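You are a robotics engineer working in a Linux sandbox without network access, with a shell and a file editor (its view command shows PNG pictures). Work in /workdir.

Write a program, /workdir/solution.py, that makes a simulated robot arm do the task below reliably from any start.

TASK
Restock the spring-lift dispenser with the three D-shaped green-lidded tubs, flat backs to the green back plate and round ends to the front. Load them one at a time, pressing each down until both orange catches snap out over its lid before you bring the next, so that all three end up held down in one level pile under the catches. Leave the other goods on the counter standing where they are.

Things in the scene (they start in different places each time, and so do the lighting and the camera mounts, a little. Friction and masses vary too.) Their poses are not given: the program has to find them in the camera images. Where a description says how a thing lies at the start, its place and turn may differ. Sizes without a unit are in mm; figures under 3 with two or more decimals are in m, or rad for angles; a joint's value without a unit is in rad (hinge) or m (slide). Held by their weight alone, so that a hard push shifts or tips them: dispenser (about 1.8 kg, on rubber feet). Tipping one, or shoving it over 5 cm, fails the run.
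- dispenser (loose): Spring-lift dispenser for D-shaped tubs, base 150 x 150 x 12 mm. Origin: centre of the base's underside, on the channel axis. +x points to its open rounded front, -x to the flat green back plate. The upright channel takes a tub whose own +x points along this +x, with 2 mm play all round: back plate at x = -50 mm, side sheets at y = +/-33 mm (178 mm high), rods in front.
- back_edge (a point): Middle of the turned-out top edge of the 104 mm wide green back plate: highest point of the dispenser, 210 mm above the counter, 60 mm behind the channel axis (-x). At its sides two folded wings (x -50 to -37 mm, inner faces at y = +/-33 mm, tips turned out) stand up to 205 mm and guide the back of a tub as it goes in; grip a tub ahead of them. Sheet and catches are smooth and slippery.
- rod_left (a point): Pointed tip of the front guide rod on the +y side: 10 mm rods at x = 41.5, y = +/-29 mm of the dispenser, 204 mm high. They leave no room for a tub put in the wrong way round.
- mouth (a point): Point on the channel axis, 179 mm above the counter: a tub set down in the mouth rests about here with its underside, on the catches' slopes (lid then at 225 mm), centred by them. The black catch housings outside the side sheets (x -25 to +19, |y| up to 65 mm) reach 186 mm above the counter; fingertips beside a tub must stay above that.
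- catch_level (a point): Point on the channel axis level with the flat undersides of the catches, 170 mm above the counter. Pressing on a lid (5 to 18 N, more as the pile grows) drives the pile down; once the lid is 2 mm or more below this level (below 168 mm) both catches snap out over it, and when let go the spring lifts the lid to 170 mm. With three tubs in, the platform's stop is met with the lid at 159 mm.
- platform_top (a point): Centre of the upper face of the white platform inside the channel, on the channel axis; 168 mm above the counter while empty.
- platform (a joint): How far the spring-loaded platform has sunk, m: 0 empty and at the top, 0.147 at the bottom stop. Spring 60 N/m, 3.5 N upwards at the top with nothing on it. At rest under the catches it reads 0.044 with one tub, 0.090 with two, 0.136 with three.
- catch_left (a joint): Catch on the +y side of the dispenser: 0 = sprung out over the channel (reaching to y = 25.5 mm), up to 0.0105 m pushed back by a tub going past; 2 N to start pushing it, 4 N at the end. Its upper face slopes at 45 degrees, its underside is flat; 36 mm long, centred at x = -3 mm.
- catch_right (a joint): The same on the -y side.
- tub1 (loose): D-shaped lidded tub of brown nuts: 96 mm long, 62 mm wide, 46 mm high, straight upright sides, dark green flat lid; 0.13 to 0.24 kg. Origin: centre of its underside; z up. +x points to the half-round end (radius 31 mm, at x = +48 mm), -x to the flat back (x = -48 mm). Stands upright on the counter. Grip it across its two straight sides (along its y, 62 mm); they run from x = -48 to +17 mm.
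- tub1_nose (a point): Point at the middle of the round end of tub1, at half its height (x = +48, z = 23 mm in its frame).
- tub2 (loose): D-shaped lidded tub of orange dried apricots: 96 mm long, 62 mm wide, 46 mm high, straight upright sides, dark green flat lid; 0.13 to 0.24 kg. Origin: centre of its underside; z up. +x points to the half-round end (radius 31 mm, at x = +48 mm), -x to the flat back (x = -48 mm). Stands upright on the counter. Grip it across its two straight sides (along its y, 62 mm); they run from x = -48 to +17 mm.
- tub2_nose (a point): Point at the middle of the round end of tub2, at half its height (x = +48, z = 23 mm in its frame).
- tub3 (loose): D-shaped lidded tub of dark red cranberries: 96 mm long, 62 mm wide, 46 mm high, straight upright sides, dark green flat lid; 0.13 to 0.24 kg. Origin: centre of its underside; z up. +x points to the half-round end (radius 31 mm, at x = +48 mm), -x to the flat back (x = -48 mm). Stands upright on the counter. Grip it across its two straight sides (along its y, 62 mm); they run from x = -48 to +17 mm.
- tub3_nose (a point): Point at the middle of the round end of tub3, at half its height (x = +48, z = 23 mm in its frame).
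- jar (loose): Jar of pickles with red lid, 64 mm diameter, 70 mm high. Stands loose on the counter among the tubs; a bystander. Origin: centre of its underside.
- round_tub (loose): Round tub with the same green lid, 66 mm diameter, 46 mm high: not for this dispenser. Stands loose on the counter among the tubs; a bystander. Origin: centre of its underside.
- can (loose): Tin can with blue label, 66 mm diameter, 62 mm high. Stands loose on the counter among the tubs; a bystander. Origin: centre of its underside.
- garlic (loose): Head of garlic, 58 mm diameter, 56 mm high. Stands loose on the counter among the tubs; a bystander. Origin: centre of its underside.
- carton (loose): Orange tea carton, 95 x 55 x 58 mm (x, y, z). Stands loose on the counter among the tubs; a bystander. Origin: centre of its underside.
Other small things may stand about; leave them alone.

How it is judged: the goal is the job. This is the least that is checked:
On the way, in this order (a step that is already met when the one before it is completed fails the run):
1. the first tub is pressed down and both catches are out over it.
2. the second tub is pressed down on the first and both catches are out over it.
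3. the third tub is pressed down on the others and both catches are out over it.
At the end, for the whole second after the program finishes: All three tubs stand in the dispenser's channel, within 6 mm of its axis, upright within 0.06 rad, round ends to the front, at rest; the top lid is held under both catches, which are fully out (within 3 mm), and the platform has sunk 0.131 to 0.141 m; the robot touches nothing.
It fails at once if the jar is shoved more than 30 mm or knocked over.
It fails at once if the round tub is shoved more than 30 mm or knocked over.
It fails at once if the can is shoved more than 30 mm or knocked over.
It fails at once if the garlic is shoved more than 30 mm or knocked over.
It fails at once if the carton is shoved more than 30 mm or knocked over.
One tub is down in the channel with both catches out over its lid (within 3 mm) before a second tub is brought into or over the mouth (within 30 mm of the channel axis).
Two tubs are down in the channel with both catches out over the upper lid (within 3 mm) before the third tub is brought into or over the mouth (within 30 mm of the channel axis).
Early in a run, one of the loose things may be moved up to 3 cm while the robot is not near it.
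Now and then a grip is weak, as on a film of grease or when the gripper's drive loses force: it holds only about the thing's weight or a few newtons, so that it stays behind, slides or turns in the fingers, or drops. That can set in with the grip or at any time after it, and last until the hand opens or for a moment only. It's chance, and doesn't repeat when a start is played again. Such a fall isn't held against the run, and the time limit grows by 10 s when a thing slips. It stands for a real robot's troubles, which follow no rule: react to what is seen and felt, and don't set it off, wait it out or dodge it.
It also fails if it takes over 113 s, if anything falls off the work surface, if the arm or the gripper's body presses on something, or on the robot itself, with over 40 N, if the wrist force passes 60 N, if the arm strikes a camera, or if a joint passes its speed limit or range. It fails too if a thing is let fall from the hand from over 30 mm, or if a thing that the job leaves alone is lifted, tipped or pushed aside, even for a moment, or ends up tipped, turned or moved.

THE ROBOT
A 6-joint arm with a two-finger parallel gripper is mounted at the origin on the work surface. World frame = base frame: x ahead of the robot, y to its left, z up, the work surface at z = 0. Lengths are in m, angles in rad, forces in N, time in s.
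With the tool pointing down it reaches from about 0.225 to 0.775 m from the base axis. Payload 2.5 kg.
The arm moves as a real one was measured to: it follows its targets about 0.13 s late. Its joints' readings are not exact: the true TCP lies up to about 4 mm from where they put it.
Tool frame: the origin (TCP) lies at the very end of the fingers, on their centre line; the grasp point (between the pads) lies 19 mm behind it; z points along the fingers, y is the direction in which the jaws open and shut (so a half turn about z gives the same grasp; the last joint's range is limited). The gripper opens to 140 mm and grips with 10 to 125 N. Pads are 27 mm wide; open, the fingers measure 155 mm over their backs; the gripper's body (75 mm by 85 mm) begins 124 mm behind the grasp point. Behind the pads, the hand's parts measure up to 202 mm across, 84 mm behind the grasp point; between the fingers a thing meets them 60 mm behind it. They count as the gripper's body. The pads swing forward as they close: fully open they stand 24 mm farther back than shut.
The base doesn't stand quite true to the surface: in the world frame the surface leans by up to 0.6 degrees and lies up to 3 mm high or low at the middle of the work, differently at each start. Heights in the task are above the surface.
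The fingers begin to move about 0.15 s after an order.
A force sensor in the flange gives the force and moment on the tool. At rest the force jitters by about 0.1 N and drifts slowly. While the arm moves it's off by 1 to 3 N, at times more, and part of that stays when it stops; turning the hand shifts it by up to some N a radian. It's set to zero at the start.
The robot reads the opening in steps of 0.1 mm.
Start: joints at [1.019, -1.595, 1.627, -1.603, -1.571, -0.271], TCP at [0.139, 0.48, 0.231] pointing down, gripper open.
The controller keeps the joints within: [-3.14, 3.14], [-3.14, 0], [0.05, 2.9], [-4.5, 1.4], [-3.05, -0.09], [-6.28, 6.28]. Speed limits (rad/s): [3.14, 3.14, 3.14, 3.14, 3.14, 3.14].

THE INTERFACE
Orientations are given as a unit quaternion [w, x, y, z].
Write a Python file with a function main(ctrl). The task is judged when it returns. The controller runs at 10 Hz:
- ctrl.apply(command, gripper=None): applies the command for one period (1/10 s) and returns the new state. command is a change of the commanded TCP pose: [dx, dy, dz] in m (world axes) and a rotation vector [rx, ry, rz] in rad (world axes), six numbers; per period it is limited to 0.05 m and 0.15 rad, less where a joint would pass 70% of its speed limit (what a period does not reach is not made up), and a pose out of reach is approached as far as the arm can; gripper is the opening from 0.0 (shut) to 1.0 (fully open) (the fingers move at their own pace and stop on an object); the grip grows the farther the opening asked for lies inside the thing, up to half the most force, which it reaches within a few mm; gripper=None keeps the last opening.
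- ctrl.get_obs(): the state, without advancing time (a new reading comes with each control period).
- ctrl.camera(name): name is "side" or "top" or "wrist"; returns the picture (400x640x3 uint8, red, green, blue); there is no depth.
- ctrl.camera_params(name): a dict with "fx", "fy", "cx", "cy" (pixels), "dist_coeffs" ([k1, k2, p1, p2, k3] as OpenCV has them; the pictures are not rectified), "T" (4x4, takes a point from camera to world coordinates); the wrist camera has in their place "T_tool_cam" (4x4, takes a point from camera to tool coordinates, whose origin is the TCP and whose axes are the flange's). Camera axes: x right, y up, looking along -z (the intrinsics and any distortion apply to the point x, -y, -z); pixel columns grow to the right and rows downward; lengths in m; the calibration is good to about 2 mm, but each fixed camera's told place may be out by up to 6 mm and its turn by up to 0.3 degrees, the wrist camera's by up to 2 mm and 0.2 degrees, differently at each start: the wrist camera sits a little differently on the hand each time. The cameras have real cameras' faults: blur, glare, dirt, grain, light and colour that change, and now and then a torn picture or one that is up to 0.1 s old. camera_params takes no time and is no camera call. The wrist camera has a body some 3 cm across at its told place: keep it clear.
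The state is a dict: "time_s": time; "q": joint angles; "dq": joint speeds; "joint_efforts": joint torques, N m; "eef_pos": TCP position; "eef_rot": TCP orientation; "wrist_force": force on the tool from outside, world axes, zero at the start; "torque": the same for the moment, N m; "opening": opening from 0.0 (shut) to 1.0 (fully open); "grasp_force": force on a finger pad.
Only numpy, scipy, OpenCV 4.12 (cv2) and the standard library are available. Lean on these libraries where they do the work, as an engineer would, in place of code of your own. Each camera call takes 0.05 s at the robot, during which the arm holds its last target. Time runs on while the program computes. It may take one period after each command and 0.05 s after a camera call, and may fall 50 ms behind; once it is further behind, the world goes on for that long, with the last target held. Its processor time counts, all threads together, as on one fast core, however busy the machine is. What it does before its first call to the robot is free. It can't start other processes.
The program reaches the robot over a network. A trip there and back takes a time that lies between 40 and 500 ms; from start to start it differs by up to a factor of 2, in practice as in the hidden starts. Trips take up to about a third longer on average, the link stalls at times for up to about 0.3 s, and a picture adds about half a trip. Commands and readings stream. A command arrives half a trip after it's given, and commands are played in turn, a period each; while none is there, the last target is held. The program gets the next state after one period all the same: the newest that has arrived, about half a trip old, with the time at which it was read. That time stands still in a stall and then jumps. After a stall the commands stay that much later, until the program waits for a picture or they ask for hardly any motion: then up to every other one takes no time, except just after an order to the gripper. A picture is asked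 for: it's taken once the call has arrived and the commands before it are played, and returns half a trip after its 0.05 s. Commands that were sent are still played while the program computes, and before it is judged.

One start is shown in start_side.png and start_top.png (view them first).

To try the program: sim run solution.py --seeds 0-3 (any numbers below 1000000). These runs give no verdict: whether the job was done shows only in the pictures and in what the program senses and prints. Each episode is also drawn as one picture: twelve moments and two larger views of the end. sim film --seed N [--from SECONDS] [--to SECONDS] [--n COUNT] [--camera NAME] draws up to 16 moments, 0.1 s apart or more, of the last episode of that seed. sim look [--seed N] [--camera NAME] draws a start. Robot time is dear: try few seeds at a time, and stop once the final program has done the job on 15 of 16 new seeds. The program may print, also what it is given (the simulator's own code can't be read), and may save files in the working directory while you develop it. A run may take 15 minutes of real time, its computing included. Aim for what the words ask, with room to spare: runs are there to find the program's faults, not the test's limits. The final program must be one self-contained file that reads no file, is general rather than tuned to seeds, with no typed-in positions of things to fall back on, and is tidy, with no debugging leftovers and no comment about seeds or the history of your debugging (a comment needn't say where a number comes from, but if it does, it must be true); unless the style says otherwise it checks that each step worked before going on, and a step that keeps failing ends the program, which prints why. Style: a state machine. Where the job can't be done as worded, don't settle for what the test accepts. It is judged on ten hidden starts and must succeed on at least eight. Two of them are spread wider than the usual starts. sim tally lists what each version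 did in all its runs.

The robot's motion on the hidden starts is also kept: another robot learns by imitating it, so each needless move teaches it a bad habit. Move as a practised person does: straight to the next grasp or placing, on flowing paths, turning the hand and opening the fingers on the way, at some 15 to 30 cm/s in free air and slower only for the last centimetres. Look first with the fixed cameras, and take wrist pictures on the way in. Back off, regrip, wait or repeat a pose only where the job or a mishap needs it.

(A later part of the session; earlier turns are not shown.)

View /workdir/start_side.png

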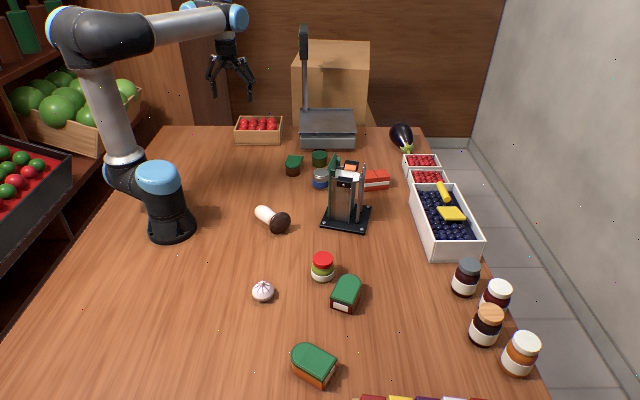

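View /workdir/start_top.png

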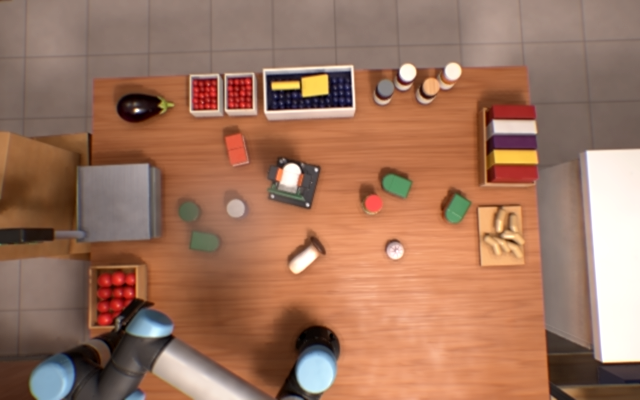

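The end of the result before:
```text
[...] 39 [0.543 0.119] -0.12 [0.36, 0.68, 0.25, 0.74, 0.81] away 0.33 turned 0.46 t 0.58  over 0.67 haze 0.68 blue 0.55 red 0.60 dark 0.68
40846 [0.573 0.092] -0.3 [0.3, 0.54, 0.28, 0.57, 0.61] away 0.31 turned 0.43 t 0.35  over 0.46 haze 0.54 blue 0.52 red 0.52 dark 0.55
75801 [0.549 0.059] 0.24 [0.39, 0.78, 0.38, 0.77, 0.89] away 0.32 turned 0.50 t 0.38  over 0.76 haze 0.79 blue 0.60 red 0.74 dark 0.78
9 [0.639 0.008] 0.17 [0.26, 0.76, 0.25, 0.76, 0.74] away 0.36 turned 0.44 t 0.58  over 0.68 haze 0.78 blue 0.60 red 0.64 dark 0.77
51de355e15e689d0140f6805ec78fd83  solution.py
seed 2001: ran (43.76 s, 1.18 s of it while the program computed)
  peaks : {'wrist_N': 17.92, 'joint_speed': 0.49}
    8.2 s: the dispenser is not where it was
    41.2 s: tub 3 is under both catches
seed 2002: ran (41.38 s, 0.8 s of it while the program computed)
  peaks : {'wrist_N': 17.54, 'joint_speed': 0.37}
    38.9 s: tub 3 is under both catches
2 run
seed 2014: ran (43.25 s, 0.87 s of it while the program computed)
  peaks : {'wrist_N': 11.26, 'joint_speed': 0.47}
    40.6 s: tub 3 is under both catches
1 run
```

```bash
cd /workdir; for r in 3000-3007 3008-3015; do sim run solution.py --seeds $r | sed 's/(forces smoothed[^)]*)//' | grep -v -e printed: -e drawn -e 'tub [12] is'; done; python3 -c "
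import cv2,numpy as np,glob
F=[cv2.imread(glob.glob(f'pics/film_*_{s}.png')[0]) for s in range(3000,3016)]
T=[np.hstack([f[:225,:300],f[450:675,900:],cv2.resize(f[675:,:600],(300,225),interpolation=cv2.INTER_AREA)]) for f in F]
cv2.imwrite('m.png',np.vstack([np.hstack(T[i:i+2]) for i in range(0,16,2)]))"
```

View /workdir/m.png

```text
seed 3000: ran (40.82 s, 0.8 s of it while the program computed)
  peaks : {'wrist_N': 12.36, 'joint_speed': 0.47}
    38.3 s: tub 3 is under both catches
seed 3001: ran (54.3 s, 1.12 s of it while the program computed)
  peaks : {'wrist_N': 13.72, 'joint_speed': 0.48}
    5.9 s: the tub slipped out of the hand
    11.6 s: the tub slipped out of the hand
    19.3 s: the dispenser is not where it was
    51.8 s: tub 3 is under both catches
seed 3002: ran (41.76 s, 0.97 s of it while the program computed)
  peaks : {'wrist_N': 18.27, 'joint_speed': 0.35}
    39.2 s: tub 3 is under both catches
seed 3003: ran (41.79 s, 1.02 s of it while the program computed)
  peaks : {'wrist_N': 17.33, 'joint_speed': 0.33}
    39.2 s: tub 3 is under both catches
seed 3004: ran (42.54 s, 0.97 s of it while the program computed)
  peaks : {'wrist_N': 18.51, 'joint_speed': 0.48}
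    40.0 s: tub 3 is under both catches
seed 3005: ran (42.5 s, 0.92 s of it while the program computed)
  peaks : {'wrist_N': 17.75, 'joint_speed': 0.48}
    39.9 s: tub 3 is under both catches
seed 3006: ran (41.83 s, 0.98 s of it while the program computed)
  peaks : {'wrist_N': 13.16, 'joint_speed': 0.48}
    39.2 s: tub 3 is under both catches
seed 3007: ran (48.99 s, 1.4 s of it while the program computed)
  peaks : {'wrist_N': 18.08, 'joint_speed': 0.48}
    7.1 s: the tub slipped out of the hand
    46.4 s: tub 3 is under both catches
8 run
seed 3008: ran (42.89 s, 1.04 s of it while the program computed)
  peaks : {'wrist_N': 14.69, 'joint_speed': 0.26}
    40.4 s: tub 3 is under both catches
seed 3009: ran (40.47 s, 0.88 s of it while the program computed)
  peaks : {'wrist_N': 14.65, 'joint_speed': 0.4}
    37.9 s: tub 3 is under both catches
seed 3010: ran (48.93 s, 1.25 s of it while the program computed)
  peaks : {'wrist_N': 19.74, 'joint_speed': 0.5}
    8.1 s: the dispenser is not where it was
    20.6 s: the tub slipped out of the hand
    46.3 s: tub 3 is under both catches
seed 3011: ran (42.08 s, 0.93 s of it while the program computed)
  peaks : {'wrist_N': 21.93, 'joint_speed': 0.49}
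    39.5 s: tub 3 is under both catches
seed 3012: ran (42.19 s, 0.85 s of it while the program computed)
  peaks : {'wrist_N': 16.88, 'joint_speed': 0.28}
    39.6 s: tub 3 is under both catches
seed 3013: ran (51.63 s, 1.13 s of it while the program computed)
  peaks : {'wrist_N': 16.64, 'joint_speed': 0.53}
    5.8 s: the tub slipped out of the hand
    11.9 s: the dispenser is not where it was
    23.9 s: the tub slipped out of the hand
    49.1 s: tub 3 is under both catches
seed 3014: ran (49.46 s, 0.87 s of it while the program computed)
  peaks : {'wrist_N': 14.51, 'joint_speed': 0.44}
    21.0 s: the tub slipped out of the hand
    46.9 s: tub 3 is under both catches
seed 3015: ran (43.85 s, 0.87 s of it while the program computed)
  peaks : {'wrist_N': 13.88, 'joint_speed': 0.31}
    41.3 s: tub 3 is under both catches
8 run
```

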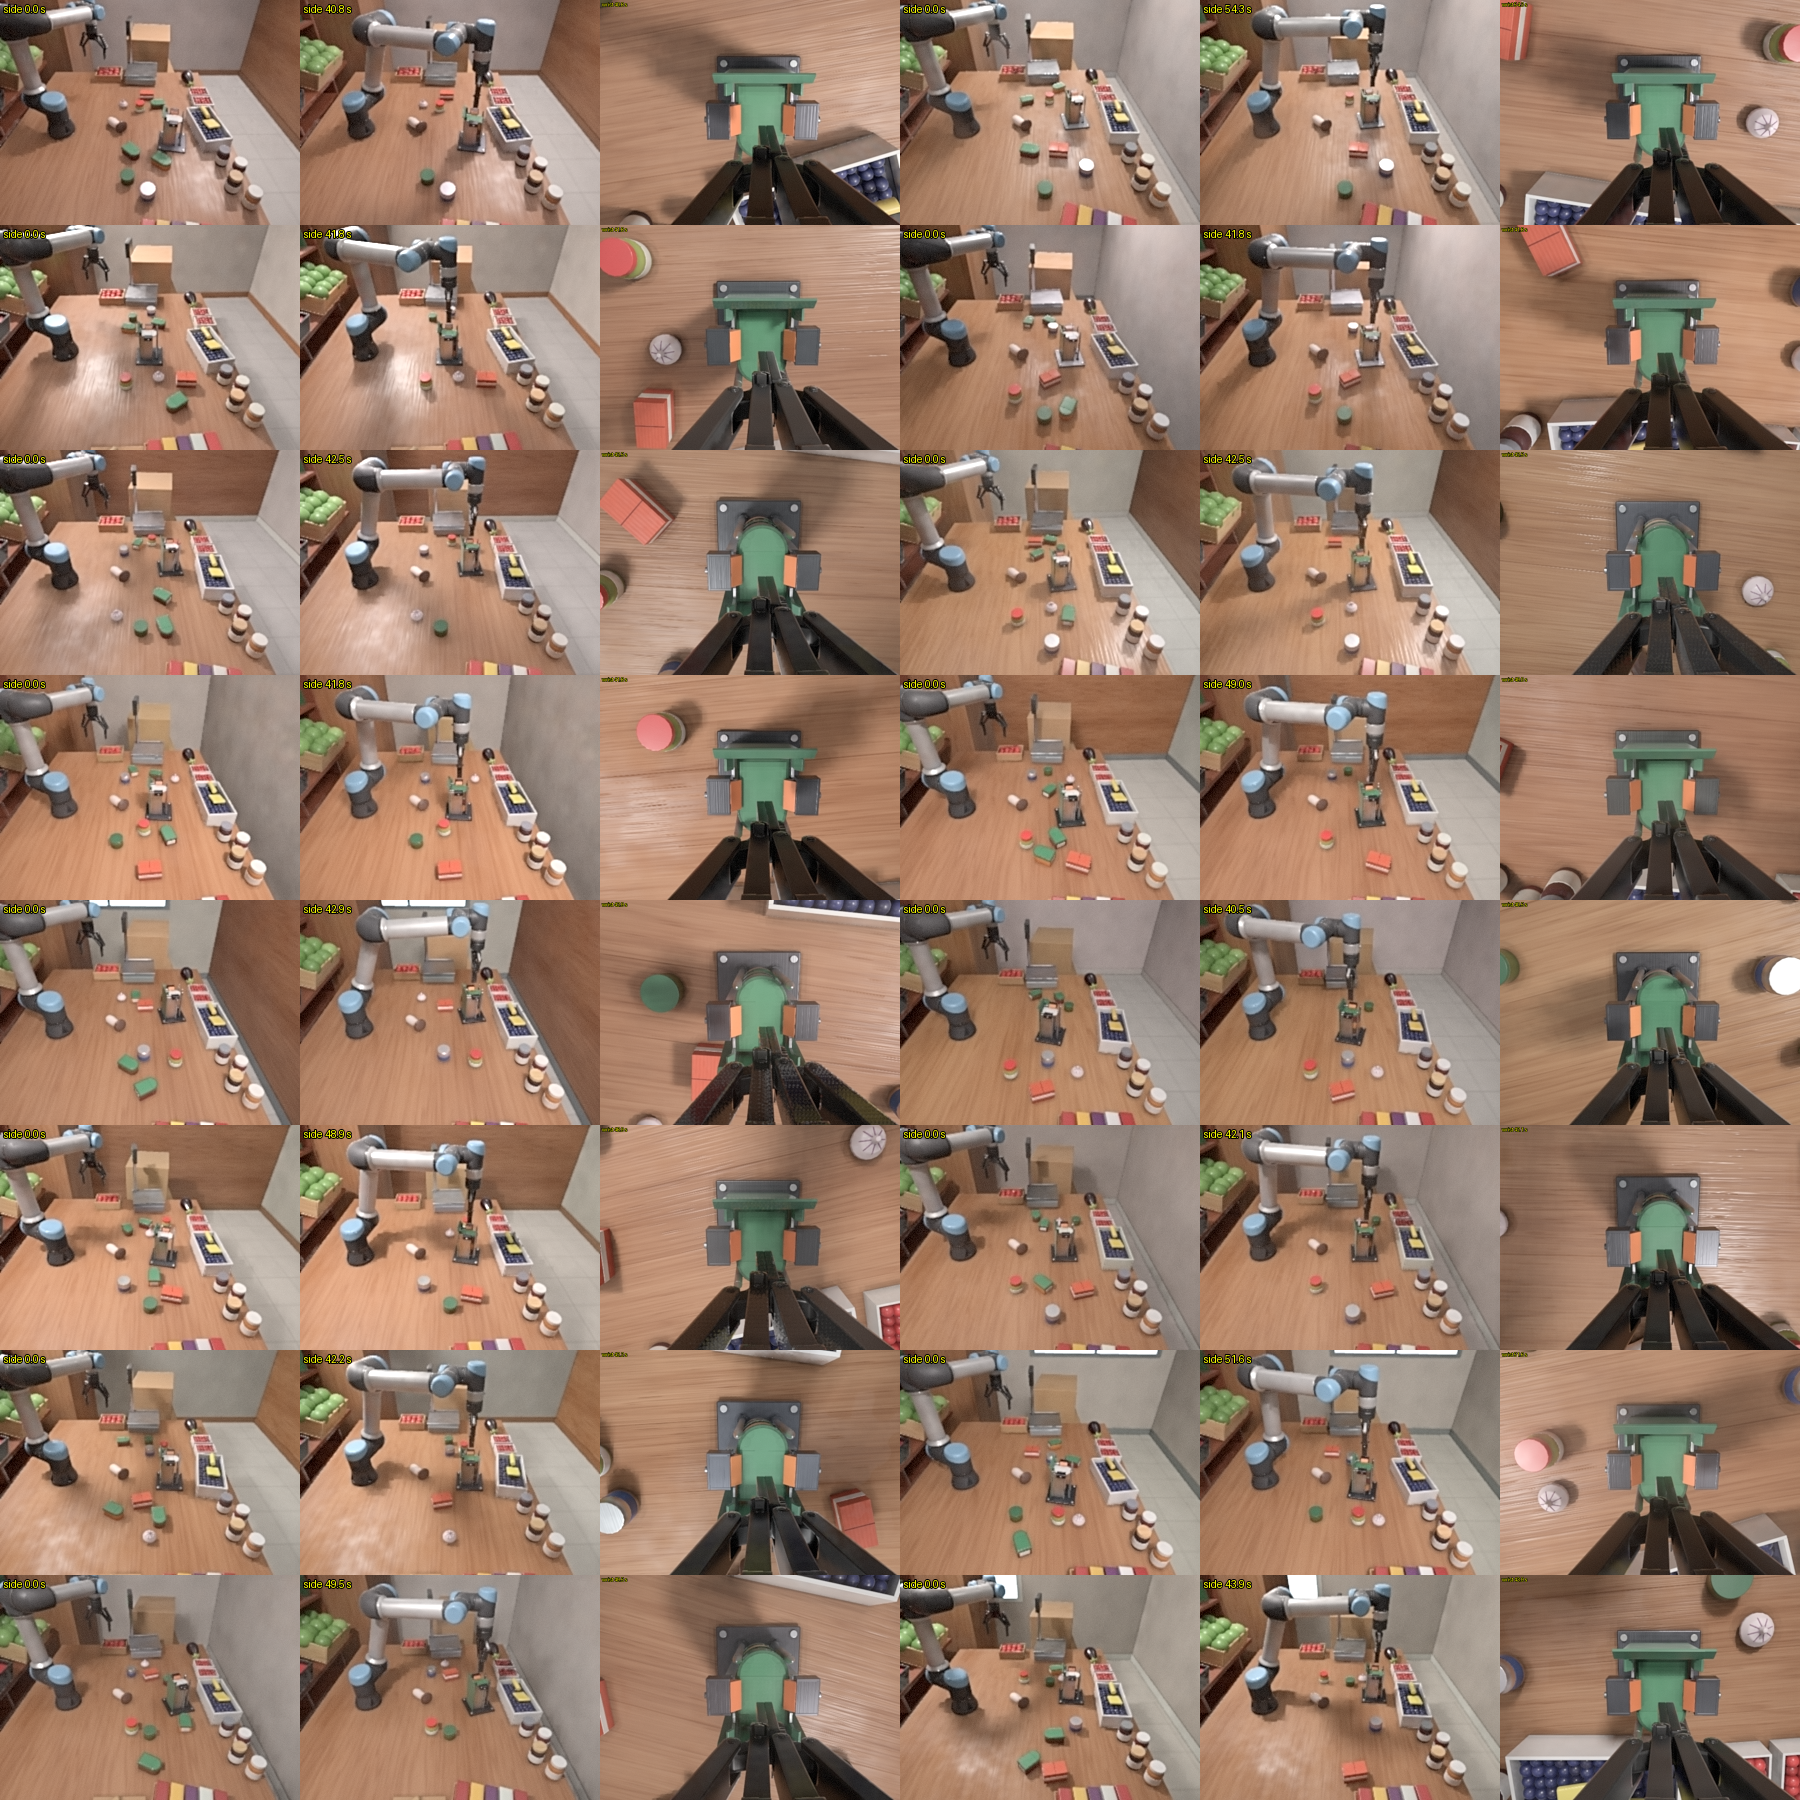

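```bash
cd /workdir; md5sum solution.py; wc -l solution.py; grep -n -i -e seed -e 'open(' -e debug -e pickle solution.py; python3 - <<'E'
import re
s=open('solution.py').read()
print('unused:',[n for n in set(re.findall(r'def (\w+)',s)+re.findall(r'\b([A-Z][A-Z_]{2,})\b(?=[ ,].*=)',s)) if len(re.findall(rf'\b{n}\b',s))<2])
E
mkdir -p dev; mv $(ls *.py *.txt *.sh m.png j.png | grep -v '^solution.py$') data dev/; sim tally | tail -25
```

```text
51de355e15e689d0140f6805ec78fd83  solution.py
1065 solution.py
unused: ['INTER_LINEAR', 'main']
versions 1-6: 18 runs
version 7, dev.py: 4 runs, on seeds 16,26,28,48; peak wrist force 24 N, highest fall 1 mm, largest shift of a thing to be left alone 1 mm
version 8, dev.py: 1 runs, on seeds 3; peak wrist force 29 N, highest fall 19 mm, largest shift of a thing to be left alone 0 mm
version 9, dev.py: 1 runs, on seeds 4; peak wrist force 14 N, highest fall 183 mm, largest shift of a thing to be left alone 0 mm
version 10, dev.py: 1 runs, on seeds 4; peak wrist force 14 N, highest fall 178 mm, largest shift of a thing to be left alone 0 mm
version 11, solution.py: 8 runs, on seeds 1000-1007; peak wrist force 25 N, highest fall 0 mm, largest shift of a thing to be left alone 1 mm
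version 12, dev.py: 1 runs, on seeds 1002; peak wrist force 25 N, highest fall 0 mm, largest shift of a thing to be left alone 0 mm
version 13, dev.py: 1 runs, on seeds 1002; peak wrist force 15 N, highest fall 0 mm, largest shift of a thing to be left alone 0 mm
version 14, dev.py: 1 runs, on seeds 6; peak wrist force 72 N, highest fall 168 mm, largest shift of a thing to be left alone 16 mm
version 15, dev.py: 2 runs, on seeds 6,12; peak wrist force 15 N, highest fall 188 mm, largest shift of a thing to be left alone 2 mm
version 16, solution.py: 16 runs, on seeds 2000-2015; peak wrist force 50 N, highest fall 1 mm, largest shift of a thing to be left alone 1 mm
version 17, probe3.py: 8 runs, on seeds 9,11,18,37,39,2001-2002,2014; peak wrist force 0 N, highest fall 0 mm, largest shift of a thing to be left alone 1 mm
version 18, solution.py as it stands: 19 runs, on seeds 2001-2002,2014,3000-3015; peak wrist force 22 N, highest fall 75 mm, largest shift of a thing to be left alone 1 mm
```

```bash
cd /workdir; a=$(sim film --seed 3001 --from 10.5 --to 11.6 --n 8 --camera wrist | cut -d' ' -f2); b=$(sim film --seed 3007 --from 6.0 --to 7.1 --n 8 --camera wrist | cut -d' ' -f2); c=$(sim film --seed 3014 --from 19.9 --to 21 --n 8 --camera wrist | cut -d' ' -f2); python3 -c "
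import cv2,numpy as np
cv2.imwrite('dev/m.png',np.vstack([cv2.imread(f) for f in ('$a','$b','$c')]))"
```

View /workdir/dev/m.png

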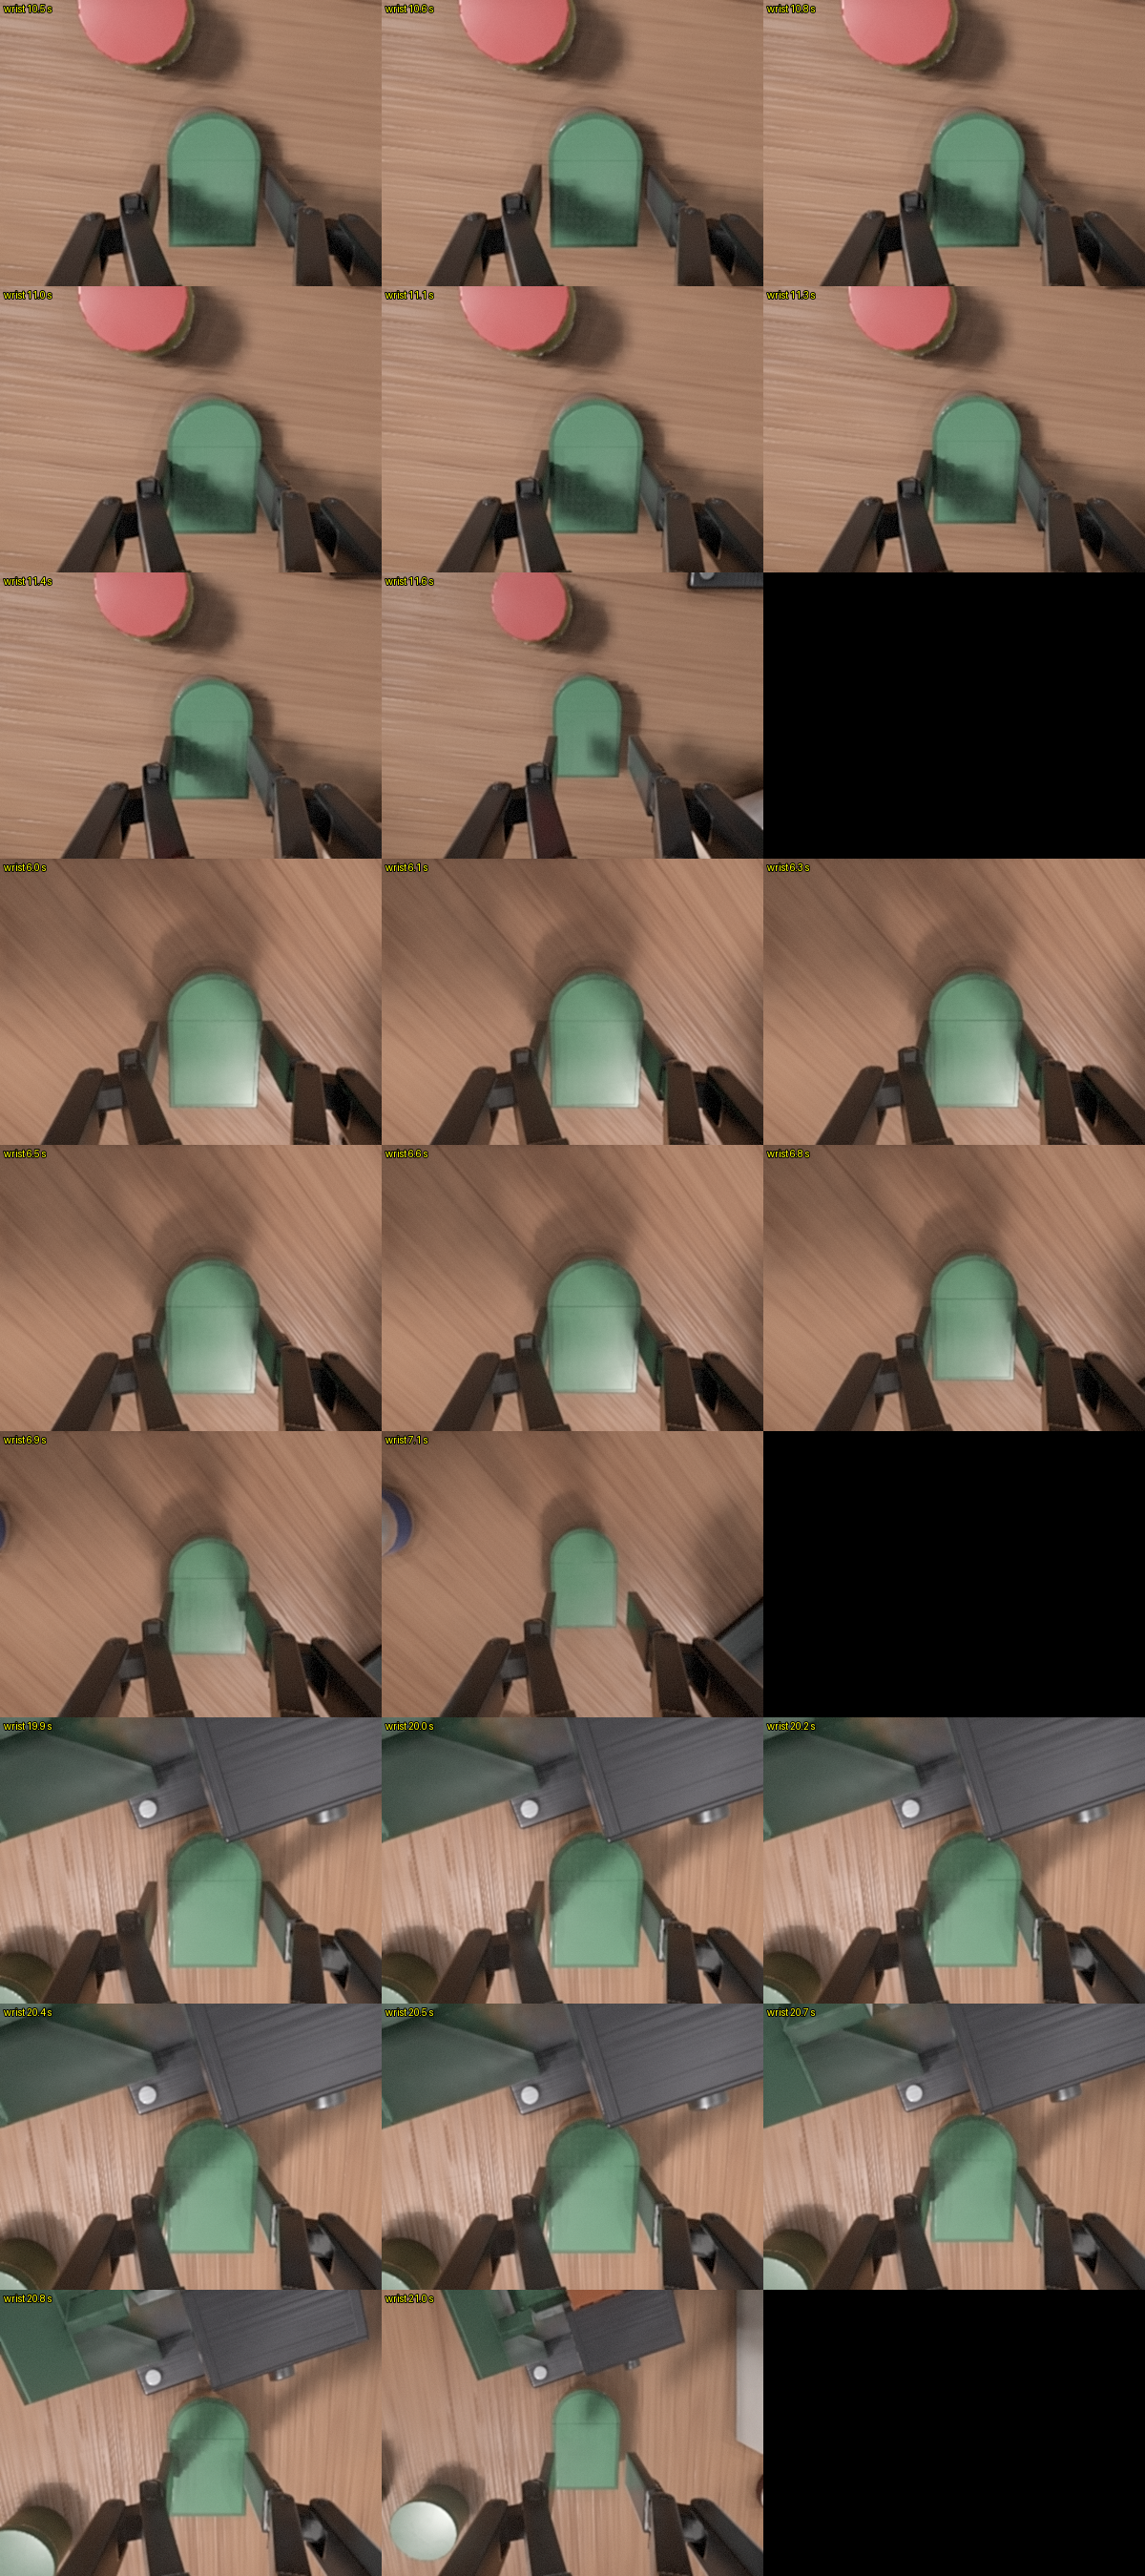

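```bash
cd /workdir; cp $(sim film --seed 3001 --from 4.9 --to 6.0 --n 12 --camera wrist | cut -d' ' -f2) dev/m.png
```

View /workdir/dev/m.png

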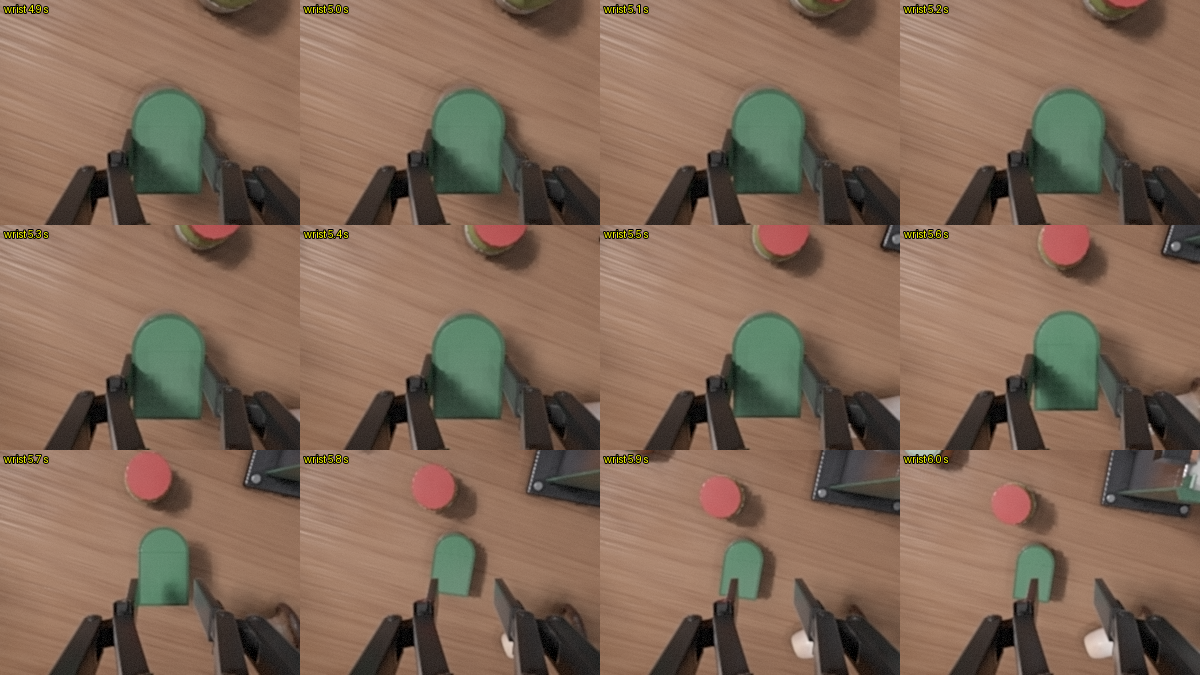

